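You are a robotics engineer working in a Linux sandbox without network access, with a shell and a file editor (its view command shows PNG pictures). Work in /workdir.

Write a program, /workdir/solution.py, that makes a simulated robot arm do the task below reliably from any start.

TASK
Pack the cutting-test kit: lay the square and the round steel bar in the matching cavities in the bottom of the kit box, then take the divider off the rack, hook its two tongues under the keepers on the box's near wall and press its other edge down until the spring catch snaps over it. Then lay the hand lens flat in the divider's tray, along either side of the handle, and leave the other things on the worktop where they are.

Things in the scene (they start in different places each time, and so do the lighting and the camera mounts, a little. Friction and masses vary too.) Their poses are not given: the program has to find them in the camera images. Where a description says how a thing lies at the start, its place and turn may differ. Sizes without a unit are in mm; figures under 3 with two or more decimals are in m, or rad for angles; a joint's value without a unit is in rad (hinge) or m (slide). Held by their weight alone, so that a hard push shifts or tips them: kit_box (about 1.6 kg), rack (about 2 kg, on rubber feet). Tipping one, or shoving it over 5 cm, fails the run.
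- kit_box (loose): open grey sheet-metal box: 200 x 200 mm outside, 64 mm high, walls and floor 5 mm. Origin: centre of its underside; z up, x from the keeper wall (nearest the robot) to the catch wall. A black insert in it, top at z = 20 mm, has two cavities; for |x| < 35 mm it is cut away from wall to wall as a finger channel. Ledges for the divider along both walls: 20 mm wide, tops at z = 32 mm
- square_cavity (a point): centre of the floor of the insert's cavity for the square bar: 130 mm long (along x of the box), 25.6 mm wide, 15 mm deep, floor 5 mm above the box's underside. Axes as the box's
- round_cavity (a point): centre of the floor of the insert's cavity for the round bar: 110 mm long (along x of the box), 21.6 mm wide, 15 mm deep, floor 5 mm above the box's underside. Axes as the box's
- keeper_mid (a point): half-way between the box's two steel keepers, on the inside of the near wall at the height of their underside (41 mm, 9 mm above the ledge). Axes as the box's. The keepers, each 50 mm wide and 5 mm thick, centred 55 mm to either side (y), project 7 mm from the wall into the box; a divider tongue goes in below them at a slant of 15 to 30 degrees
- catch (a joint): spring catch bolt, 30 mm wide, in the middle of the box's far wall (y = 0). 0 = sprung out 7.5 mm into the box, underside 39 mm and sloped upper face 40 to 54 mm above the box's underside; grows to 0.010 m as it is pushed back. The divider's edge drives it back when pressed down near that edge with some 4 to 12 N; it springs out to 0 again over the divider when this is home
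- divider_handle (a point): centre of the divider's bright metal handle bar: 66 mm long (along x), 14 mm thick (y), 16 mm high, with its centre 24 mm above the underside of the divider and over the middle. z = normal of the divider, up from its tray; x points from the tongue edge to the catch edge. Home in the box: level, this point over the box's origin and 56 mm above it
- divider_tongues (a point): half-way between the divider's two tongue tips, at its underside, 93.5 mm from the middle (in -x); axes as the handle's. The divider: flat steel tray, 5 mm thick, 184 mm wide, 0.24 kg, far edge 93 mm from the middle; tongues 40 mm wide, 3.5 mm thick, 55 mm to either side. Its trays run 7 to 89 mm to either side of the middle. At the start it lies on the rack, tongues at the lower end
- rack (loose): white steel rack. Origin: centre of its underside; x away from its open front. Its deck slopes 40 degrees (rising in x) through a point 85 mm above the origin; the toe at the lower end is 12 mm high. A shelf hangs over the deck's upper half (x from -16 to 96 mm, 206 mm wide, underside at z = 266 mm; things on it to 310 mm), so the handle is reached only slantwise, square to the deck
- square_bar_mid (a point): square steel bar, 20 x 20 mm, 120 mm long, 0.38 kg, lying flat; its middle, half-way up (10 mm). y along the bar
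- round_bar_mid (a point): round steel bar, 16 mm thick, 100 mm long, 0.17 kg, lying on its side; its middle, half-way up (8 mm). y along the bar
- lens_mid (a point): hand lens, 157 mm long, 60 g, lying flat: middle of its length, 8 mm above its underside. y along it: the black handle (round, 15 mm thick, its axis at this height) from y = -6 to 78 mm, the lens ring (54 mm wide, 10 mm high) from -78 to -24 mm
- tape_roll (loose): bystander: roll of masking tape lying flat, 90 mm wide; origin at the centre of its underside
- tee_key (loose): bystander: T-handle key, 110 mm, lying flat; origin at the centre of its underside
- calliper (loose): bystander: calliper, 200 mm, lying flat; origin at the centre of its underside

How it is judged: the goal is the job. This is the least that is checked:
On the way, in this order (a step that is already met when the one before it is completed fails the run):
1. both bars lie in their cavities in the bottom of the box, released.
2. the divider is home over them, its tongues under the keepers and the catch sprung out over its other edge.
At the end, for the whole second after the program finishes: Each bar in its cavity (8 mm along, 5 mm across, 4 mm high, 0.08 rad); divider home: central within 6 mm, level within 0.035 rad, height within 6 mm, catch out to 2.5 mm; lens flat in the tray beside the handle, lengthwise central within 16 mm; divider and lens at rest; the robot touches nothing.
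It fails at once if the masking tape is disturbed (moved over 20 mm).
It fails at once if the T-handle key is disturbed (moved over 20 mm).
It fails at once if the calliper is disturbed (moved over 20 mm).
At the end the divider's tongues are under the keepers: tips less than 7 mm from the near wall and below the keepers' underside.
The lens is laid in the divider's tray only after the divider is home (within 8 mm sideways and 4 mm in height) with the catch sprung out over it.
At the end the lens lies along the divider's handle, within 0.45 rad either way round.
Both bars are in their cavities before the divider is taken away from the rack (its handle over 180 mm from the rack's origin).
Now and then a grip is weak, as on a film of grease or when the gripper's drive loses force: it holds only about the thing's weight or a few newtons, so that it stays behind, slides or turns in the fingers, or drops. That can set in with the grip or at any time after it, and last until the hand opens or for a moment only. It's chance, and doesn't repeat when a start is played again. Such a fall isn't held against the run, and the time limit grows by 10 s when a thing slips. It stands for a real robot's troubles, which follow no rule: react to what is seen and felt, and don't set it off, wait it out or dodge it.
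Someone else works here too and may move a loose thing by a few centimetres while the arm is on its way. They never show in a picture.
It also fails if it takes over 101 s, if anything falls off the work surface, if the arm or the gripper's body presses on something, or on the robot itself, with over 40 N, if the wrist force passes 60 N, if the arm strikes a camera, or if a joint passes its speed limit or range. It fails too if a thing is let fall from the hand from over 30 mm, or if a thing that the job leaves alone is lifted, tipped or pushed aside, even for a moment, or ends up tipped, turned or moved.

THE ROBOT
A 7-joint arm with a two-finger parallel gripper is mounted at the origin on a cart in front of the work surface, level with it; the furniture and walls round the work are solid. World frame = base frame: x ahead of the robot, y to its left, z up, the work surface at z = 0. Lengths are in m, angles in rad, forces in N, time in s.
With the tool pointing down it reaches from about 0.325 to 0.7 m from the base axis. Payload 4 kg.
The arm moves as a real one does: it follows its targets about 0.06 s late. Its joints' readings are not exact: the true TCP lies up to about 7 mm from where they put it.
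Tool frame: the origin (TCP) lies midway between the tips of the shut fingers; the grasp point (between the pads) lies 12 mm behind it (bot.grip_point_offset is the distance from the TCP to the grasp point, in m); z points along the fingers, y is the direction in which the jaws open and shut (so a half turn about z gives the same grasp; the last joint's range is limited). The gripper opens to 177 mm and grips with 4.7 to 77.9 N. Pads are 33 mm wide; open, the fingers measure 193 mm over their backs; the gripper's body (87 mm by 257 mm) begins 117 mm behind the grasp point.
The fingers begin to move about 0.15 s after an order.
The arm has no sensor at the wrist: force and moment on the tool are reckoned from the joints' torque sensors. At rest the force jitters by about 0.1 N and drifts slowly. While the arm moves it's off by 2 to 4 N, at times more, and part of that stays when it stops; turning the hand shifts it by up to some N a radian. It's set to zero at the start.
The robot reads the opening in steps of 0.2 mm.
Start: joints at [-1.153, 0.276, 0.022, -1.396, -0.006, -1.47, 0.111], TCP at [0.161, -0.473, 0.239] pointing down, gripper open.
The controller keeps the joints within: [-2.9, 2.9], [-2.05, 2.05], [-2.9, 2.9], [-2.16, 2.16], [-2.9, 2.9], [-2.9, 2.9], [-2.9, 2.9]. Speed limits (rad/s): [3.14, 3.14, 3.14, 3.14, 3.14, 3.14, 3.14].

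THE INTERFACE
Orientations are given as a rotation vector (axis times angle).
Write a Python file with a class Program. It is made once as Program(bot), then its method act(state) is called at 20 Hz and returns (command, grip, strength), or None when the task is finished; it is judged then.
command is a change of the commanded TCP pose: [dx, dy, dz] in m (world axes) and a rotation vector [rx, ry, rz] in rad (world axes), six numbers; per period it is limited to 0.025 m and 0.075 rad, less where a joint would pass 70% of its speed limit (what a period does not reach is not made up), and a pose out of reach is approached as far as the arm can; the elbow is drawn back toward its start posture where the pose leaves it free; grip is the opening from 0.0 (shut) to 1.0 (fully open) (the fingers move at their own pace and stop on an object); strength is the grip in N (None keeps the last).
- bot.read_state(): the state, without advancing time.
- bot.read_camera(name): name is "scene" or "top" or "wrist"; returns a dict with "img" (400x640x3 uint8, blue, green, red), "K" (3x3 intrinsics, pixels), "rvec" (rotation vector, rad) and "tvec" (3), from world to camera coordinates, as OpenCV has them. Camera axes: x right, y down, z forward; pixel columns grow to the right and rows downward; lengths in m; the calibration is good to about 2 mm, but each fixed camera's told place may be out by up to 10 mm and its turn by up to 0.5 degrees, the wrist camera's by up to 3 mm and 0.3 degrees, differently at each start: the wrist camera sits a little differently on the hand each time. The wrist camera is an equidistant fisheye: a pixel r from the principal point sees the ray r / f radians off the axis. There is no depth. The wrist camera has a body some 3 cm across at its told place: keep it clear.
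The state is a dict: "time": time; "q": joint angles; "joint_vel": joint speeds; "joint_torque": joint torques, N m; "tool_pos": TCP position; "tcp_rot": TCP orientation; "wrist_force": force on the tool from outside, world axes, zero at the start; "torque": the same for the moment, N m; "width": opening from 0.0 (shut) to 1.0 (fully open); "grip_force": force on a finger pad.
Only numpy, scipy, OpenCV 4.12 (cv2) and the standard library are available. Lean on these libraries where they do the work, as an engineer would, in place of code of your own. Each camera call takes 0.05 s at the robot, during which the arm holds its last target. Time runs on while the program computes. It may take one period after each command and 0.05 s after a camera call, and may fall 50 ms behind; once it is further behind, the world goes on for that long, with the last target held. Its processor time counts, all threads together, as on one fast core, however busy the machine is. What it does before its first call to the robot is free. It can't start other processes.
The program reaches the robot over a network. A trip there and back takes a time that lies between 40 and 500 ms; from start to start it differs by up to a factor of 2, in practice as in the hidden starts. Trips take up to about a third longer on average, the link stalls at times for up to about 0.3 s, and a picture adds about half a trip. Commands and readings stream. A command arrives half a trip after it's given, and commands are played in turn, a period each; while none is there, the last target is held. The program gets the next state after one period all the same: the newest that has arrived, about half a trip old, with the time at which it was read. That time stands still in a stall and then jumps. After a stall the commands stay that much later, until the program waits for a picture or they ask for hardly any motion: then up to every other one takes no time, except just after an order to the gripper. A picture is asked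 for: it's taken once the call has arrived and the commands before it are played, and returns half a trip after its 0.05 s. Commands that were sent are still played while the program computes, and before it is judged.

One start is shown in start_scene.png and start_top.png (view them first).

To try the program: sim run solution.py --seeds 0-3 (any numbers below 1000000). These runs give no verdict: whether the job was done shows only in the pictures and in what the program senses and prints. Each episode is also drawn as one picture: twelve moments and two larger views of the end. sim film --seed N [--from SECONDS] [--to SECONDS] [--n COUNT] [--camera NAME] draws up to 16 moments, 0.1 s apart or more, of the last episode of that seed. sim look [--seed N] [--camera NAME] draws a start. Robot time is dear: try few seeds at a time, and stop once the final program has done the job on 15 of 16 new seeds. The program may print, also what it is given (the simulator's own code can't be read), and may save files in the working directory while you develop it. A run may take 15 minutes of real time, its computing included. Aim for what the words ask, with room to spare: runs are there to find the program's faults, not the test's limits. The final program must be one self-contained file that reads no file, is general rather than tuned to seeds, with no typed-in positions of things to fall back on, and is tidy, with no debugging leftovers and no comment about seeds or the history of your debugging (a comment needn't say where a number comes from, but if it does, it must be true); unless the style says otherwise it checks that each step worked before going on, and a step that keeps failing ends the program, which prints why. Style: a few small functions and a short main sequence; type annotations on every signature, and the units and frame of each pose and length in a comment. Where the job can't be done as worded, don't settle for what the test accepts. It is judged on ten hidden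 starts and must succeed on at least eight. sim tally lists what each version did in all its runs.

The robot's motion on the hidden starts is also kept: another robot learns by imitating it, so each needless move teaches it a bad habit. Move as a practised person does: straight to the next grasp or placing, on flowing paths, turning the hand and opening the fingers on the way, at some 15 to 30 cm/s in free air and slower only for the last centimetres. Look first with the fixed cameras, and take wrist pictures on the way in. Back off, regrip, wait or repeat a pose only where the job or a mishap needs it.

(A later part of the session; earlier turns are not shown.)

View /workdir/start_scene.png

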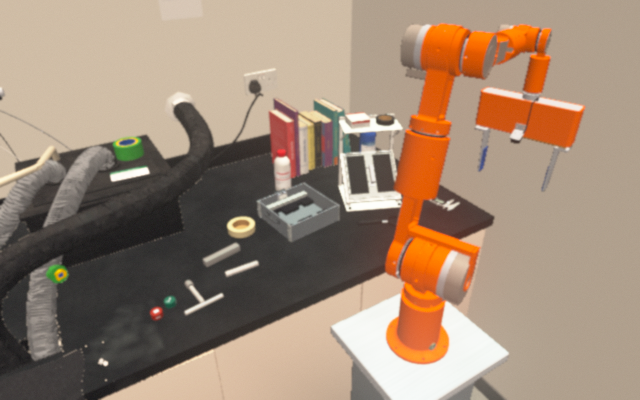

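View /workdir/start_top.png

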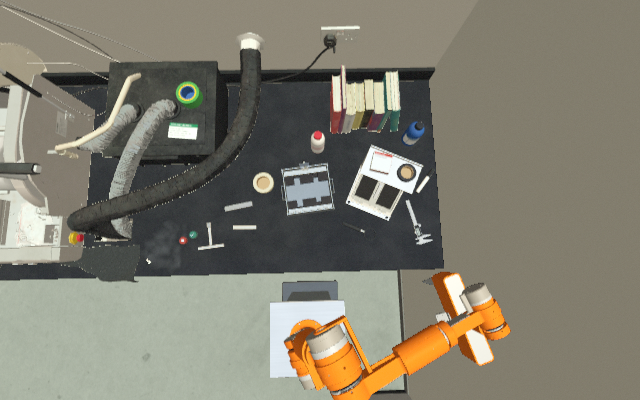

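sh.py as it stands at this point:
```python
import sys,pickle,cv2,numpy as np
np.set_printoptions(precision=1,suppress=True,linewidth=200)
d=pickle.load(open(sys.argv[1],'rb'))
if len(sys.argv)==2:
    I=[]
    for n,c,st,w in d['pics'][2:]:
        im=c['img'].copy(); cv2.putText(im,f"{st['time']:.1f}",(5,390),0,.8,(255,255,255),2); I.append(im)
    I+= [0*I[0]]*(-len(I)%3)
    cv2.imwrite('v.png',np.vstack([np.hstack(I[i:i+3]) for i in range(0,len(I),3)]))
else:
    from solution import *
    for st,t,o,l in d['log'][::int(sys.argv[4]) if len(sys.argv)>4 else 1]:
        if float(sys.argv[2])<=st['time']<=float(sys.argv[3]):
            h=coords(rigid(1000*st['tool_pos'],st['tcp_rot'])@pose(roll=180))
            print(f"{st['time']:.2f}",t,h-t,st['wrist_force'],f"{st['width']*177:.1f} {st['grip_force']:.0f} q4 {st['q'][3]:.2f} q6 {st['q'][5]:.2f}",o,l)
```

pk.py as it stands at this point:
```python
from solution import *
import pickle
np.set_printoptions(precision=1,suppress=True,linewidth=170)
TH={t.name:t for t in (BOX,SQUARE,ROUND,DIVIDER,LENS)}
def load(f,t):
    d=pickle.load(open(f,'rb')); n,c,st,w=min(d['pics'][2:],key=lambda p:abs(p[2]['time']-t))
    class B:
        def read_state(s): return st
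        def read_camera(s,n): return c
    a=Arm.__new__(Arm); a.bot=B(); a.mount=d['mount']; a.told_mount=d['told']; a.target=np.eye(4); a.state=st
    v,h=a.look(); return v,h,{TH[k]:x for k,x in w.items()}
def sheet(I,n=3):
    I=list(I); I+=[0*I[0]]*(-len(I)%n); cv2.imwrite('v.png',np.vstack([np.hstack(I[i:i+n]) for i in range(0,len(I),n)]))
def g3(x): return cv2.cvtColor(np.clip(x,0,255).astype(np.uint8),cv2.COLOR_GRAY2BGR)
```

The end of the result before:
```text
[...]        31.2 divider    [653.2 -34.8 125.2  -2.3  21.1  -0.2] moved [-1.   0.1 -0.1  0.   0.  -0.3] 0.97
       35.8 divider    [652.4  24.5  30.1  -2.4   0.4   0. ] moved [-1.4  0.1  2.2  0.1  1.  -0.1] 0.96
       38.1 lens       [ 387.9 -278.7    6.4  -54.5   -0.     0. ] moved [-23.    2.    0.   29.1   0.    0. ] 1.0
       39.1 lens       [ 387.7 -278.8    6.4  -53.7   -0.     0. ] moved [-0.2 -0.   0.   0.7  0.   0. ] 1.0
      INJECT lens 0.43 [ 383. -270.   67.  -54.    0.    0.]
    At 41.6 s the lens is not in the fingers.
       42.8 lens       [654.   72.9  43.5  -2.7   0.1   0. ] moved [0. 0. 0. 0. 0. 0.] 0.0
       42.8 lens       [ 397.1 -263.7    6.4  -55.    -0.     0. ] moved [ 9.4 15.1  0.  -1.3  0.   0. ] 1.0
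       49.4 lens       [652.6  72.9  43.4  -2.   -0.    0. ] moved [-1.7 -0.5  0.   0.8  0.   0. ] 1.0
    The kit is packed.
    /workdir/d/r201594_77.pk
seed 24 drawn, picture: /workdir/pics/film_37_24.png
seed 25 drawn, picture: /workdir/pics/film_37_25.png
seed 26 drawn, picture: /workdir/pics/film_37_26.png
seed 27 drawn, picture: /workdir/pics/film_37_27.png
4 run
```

```bash
cd /workdir; grep -A14 "^seed 26: ran" o.txt | cut -c1-170; python3 sh.py d/r202482_73.pk 5.4 7 2;  python3 - <<'E'
from pk import *
sheet([load('d/r202482_73.pk',t)[0].colour for t in (29,31,33,35,37,39)],3)
E
```

View /workdir/v.png

View /workdir/pics/film_37_26.png

```text
seed 26: ran (60.24 s, 15.04 s of it while the program computed)
  peaks (forces smoothed over 0.04 s; joint_speed as a share of its limit): {'wrist_N': 18.1, 'joint_speed': 0.35}
  printed:
        4.3 square bar [401.3 291.    9.3  81.3   0.   -0. ] moved [ 9.1 -4.6 -0.9  0.6  0.  -0. ] 1.0
    At 6.6 s the square bar is not in the fingers.
        7.9 square bar in box [-10.5  32.6  30.   -0.   -0.    0. ] 0.0
        7.9 square bar [399.9 291.2   9.5  81.3   0.   -0. ] moved [-1.4  0.1 -0.7  0.   0.  -0. ] 1.0
       12.4 box        [586.   13.7  -1.2   4.1  -0.    0. ] moved [14.8 -1.  -1.4  0.9 -0.   0. ] 0.99
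       14.6 square bar in box [ 0.2 41.8 15.2 -0.1 -0.   0. ] 0.92
       14.6 box        [585.4  13.   -1.3   4.1  -0.1   0.1] moved [-0.5 -0.6 -0.  -0.  -0.1  0.1] 0.95
       17.1 round bar  [522.9 310.3   7.5 117.3  -0.   -0. ] moved [ 9.2 -1.6  0.8  0.7 -0.  -0. ] 1.0
       21.5 box        [586.   13.4  -1.1   4.2  -0.1   0.1] moved [ 0.6  0.4  0.2  0.1 -0.1  0.1] 0.99
       23.6 round bar  in box [  0.6 -42.1  13.1   0.1  -0.   -0. ] 0.97
       23.6 box        [585.4  13.1  -1.1   4.1  -0.1   0.2] moved [-0.6 -0.3 -0.  -0.  -0.1  0.2] 0.98
       25.5 divider    [ 605.5 -267.2   85.5  -16.4   40.    -0. ] moved [18.7 -4.7  0.6  0.8  0.  -0. ] 0.98
5.47 [401.3 291.    2.7  81.3   0.    0. ] [ 1.  -0.3  6.8  0.1 -0.  -0.1] [-0.3  1.9  0.2] 36.0 0 q4 -1.86 q6 -0.89 36.0 None
5.58 [401.3 291.    1.9  81.3   0.    0. ] [ 0.6 -0.1  3.9  0.  -0.  -0.1] [-0.5  2.4  1.3] 36.0 0 q4 -1.86 q6 -0.88 36.0 None
5.67 [401.3 291.    1.8  81.3   0.    0. ] [ 0.3 -0.1  1.3  0.  -0.  -0. ] [ 0.2  2.9 -0.1] 36.0 0 q4 -1.86 q6 -0.87 36.0 None
5.78 [401.3 291.    1.8  81.3   0.    0. ] [-0.4 -0.6 -0.3  0.  -0.1  0. ] [1.1 1.5 0.6] 36.0 0 q4 -1.86 q6 -0.87 0.0 None
5.88 [401.3 291.    1.8  81.3   0.    0. ] [-1.6 -1.3 -1.2  0.1 -0.2  0.1] [-0.3  0.8 -0.3] 36.0 0 q4 -1.86 q6 -0.87 0.0 None
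5.97 [401.3 291.    1.8  81.3   0.    0. ] [-1.7 -0.7 -1.   0.1 -0.1  0.1] [-0.7  0.2 -1.3] 36.0 0 q4 -1.86 q6 -0.87 0.0 None
6.08 [401.3 291.    1.8  81.3   0.    0. ] [-1.8  1.4 -0.7  0.3  0.   0.1] [-1.1  2.1 -1.2] 27.9 0 q4 -1.85 q6 -0.87 0.0 None
6.17 [401.3 291.    3.2  81.3   0.    0. ] [-1.9  2.4 -2.   0.3  0.1  0.1] [ 0.2  1.2 -0.6] 19.8 25 q4 -1.85 q6 -0.87 0.0 square bar
6.28 [401.3 291.   11.6  81.3   0.    0. ] [ -1.9   2.4 -10.4   0.3   0.    0.1] [ 0.3  2.1 -2.1] 19.8 25 q4 -1.85 q6 -0.87 0.0 square bar
6.38 [401.3 291.   30.2  81.3   0.    0. ] [ -1.2   1.7 -28.5   0.2   0.1   0.1] [ 0.3  1.4 -3.3] 19.8 25 q4 -1.84 q6 -0.87 0.0 square bar
6.47 [401.5 290.7  55.4  81.2   0.   -0. ] [ -1.7   0.6 -49.6   0.2  -0.1   0.2] [ 0.4 -0.1 -6.9] 19.8 25 q4 -1.84 q6 -0.88 0.0 square bar
6.58 [402.3 289.6  67.6  80.8   0.   -0. ] [ -2.3   0.1 -45.9   0.5  -0.3   0.3] [-1.4  1.9 -5.1] 13.2 0 q4 -1.82 q6 -0.92 36.0 None
6.67 [402.3 289.6  67.6  80.8   0.   -0. ] [ -0.4   0.1 -21.1   0.4  -0.1   0.1] [-1.2  1.9 -2.3] 1.7 0 q4 -1.79 q6 -0.98 36.0 None
6.78 [402.3 289.6  67.6  80.8   0.   -0. ] [ 1.9  0.3 -0.4  0.   0.1 -0.1] [2.1 0.7 3.6] 0.4 0 q4 -1.76 q6 -1.03 36.0 None
6.88 [402.3 289.6  67.6  80.8   0.   -0. ] [ 0.5  0.4 -0.2  0.   0.1 -0. ] [-1.9  2.  -0.6] 1.8 0 q4 -1.76 q6 -1.03 36.0 None
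6.97 [402.3 289.6  67.6  80.8   0.   -0. ] [-0.1 -0.1 -0.2  0.   0.   0. ] [-0.9  0.7 -1.2] 17.3 0 q4 -1.76 q6 -1.03 36.0 None
```

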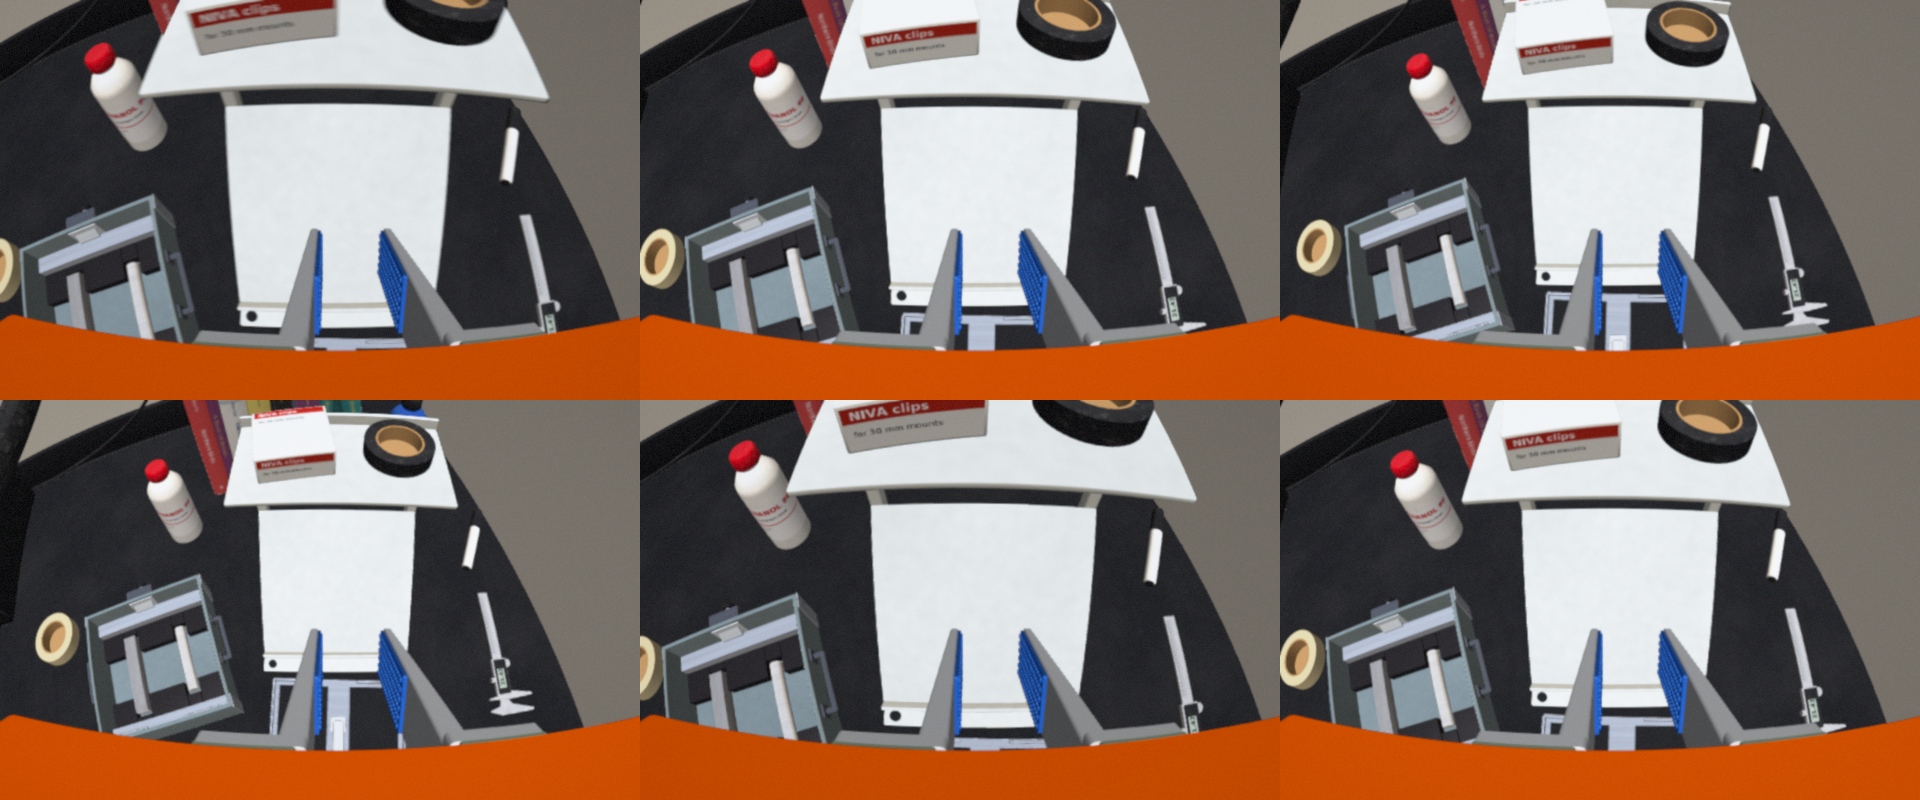

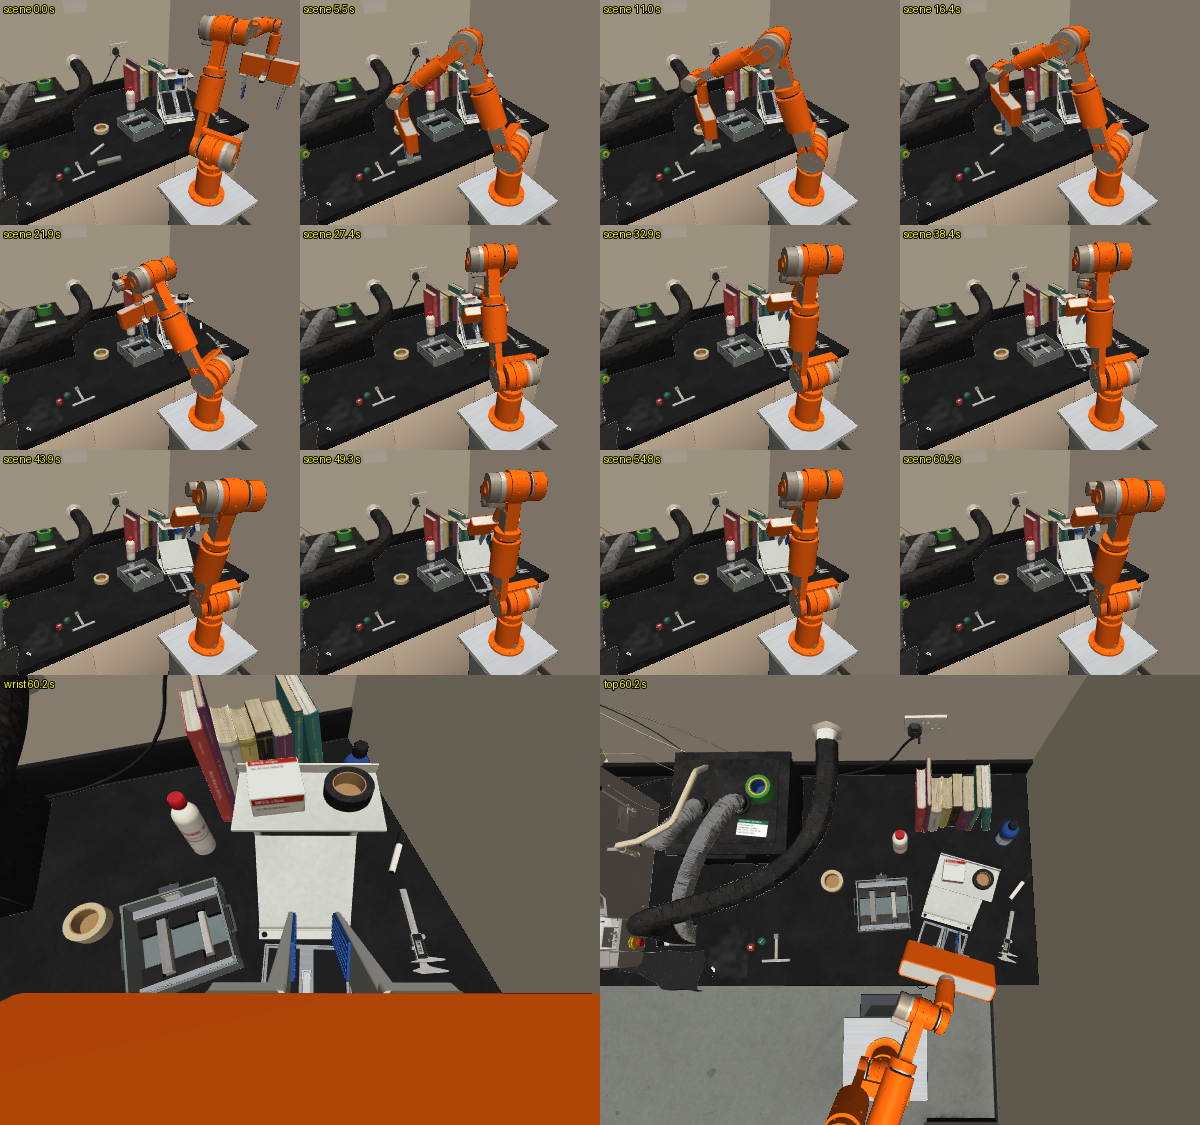

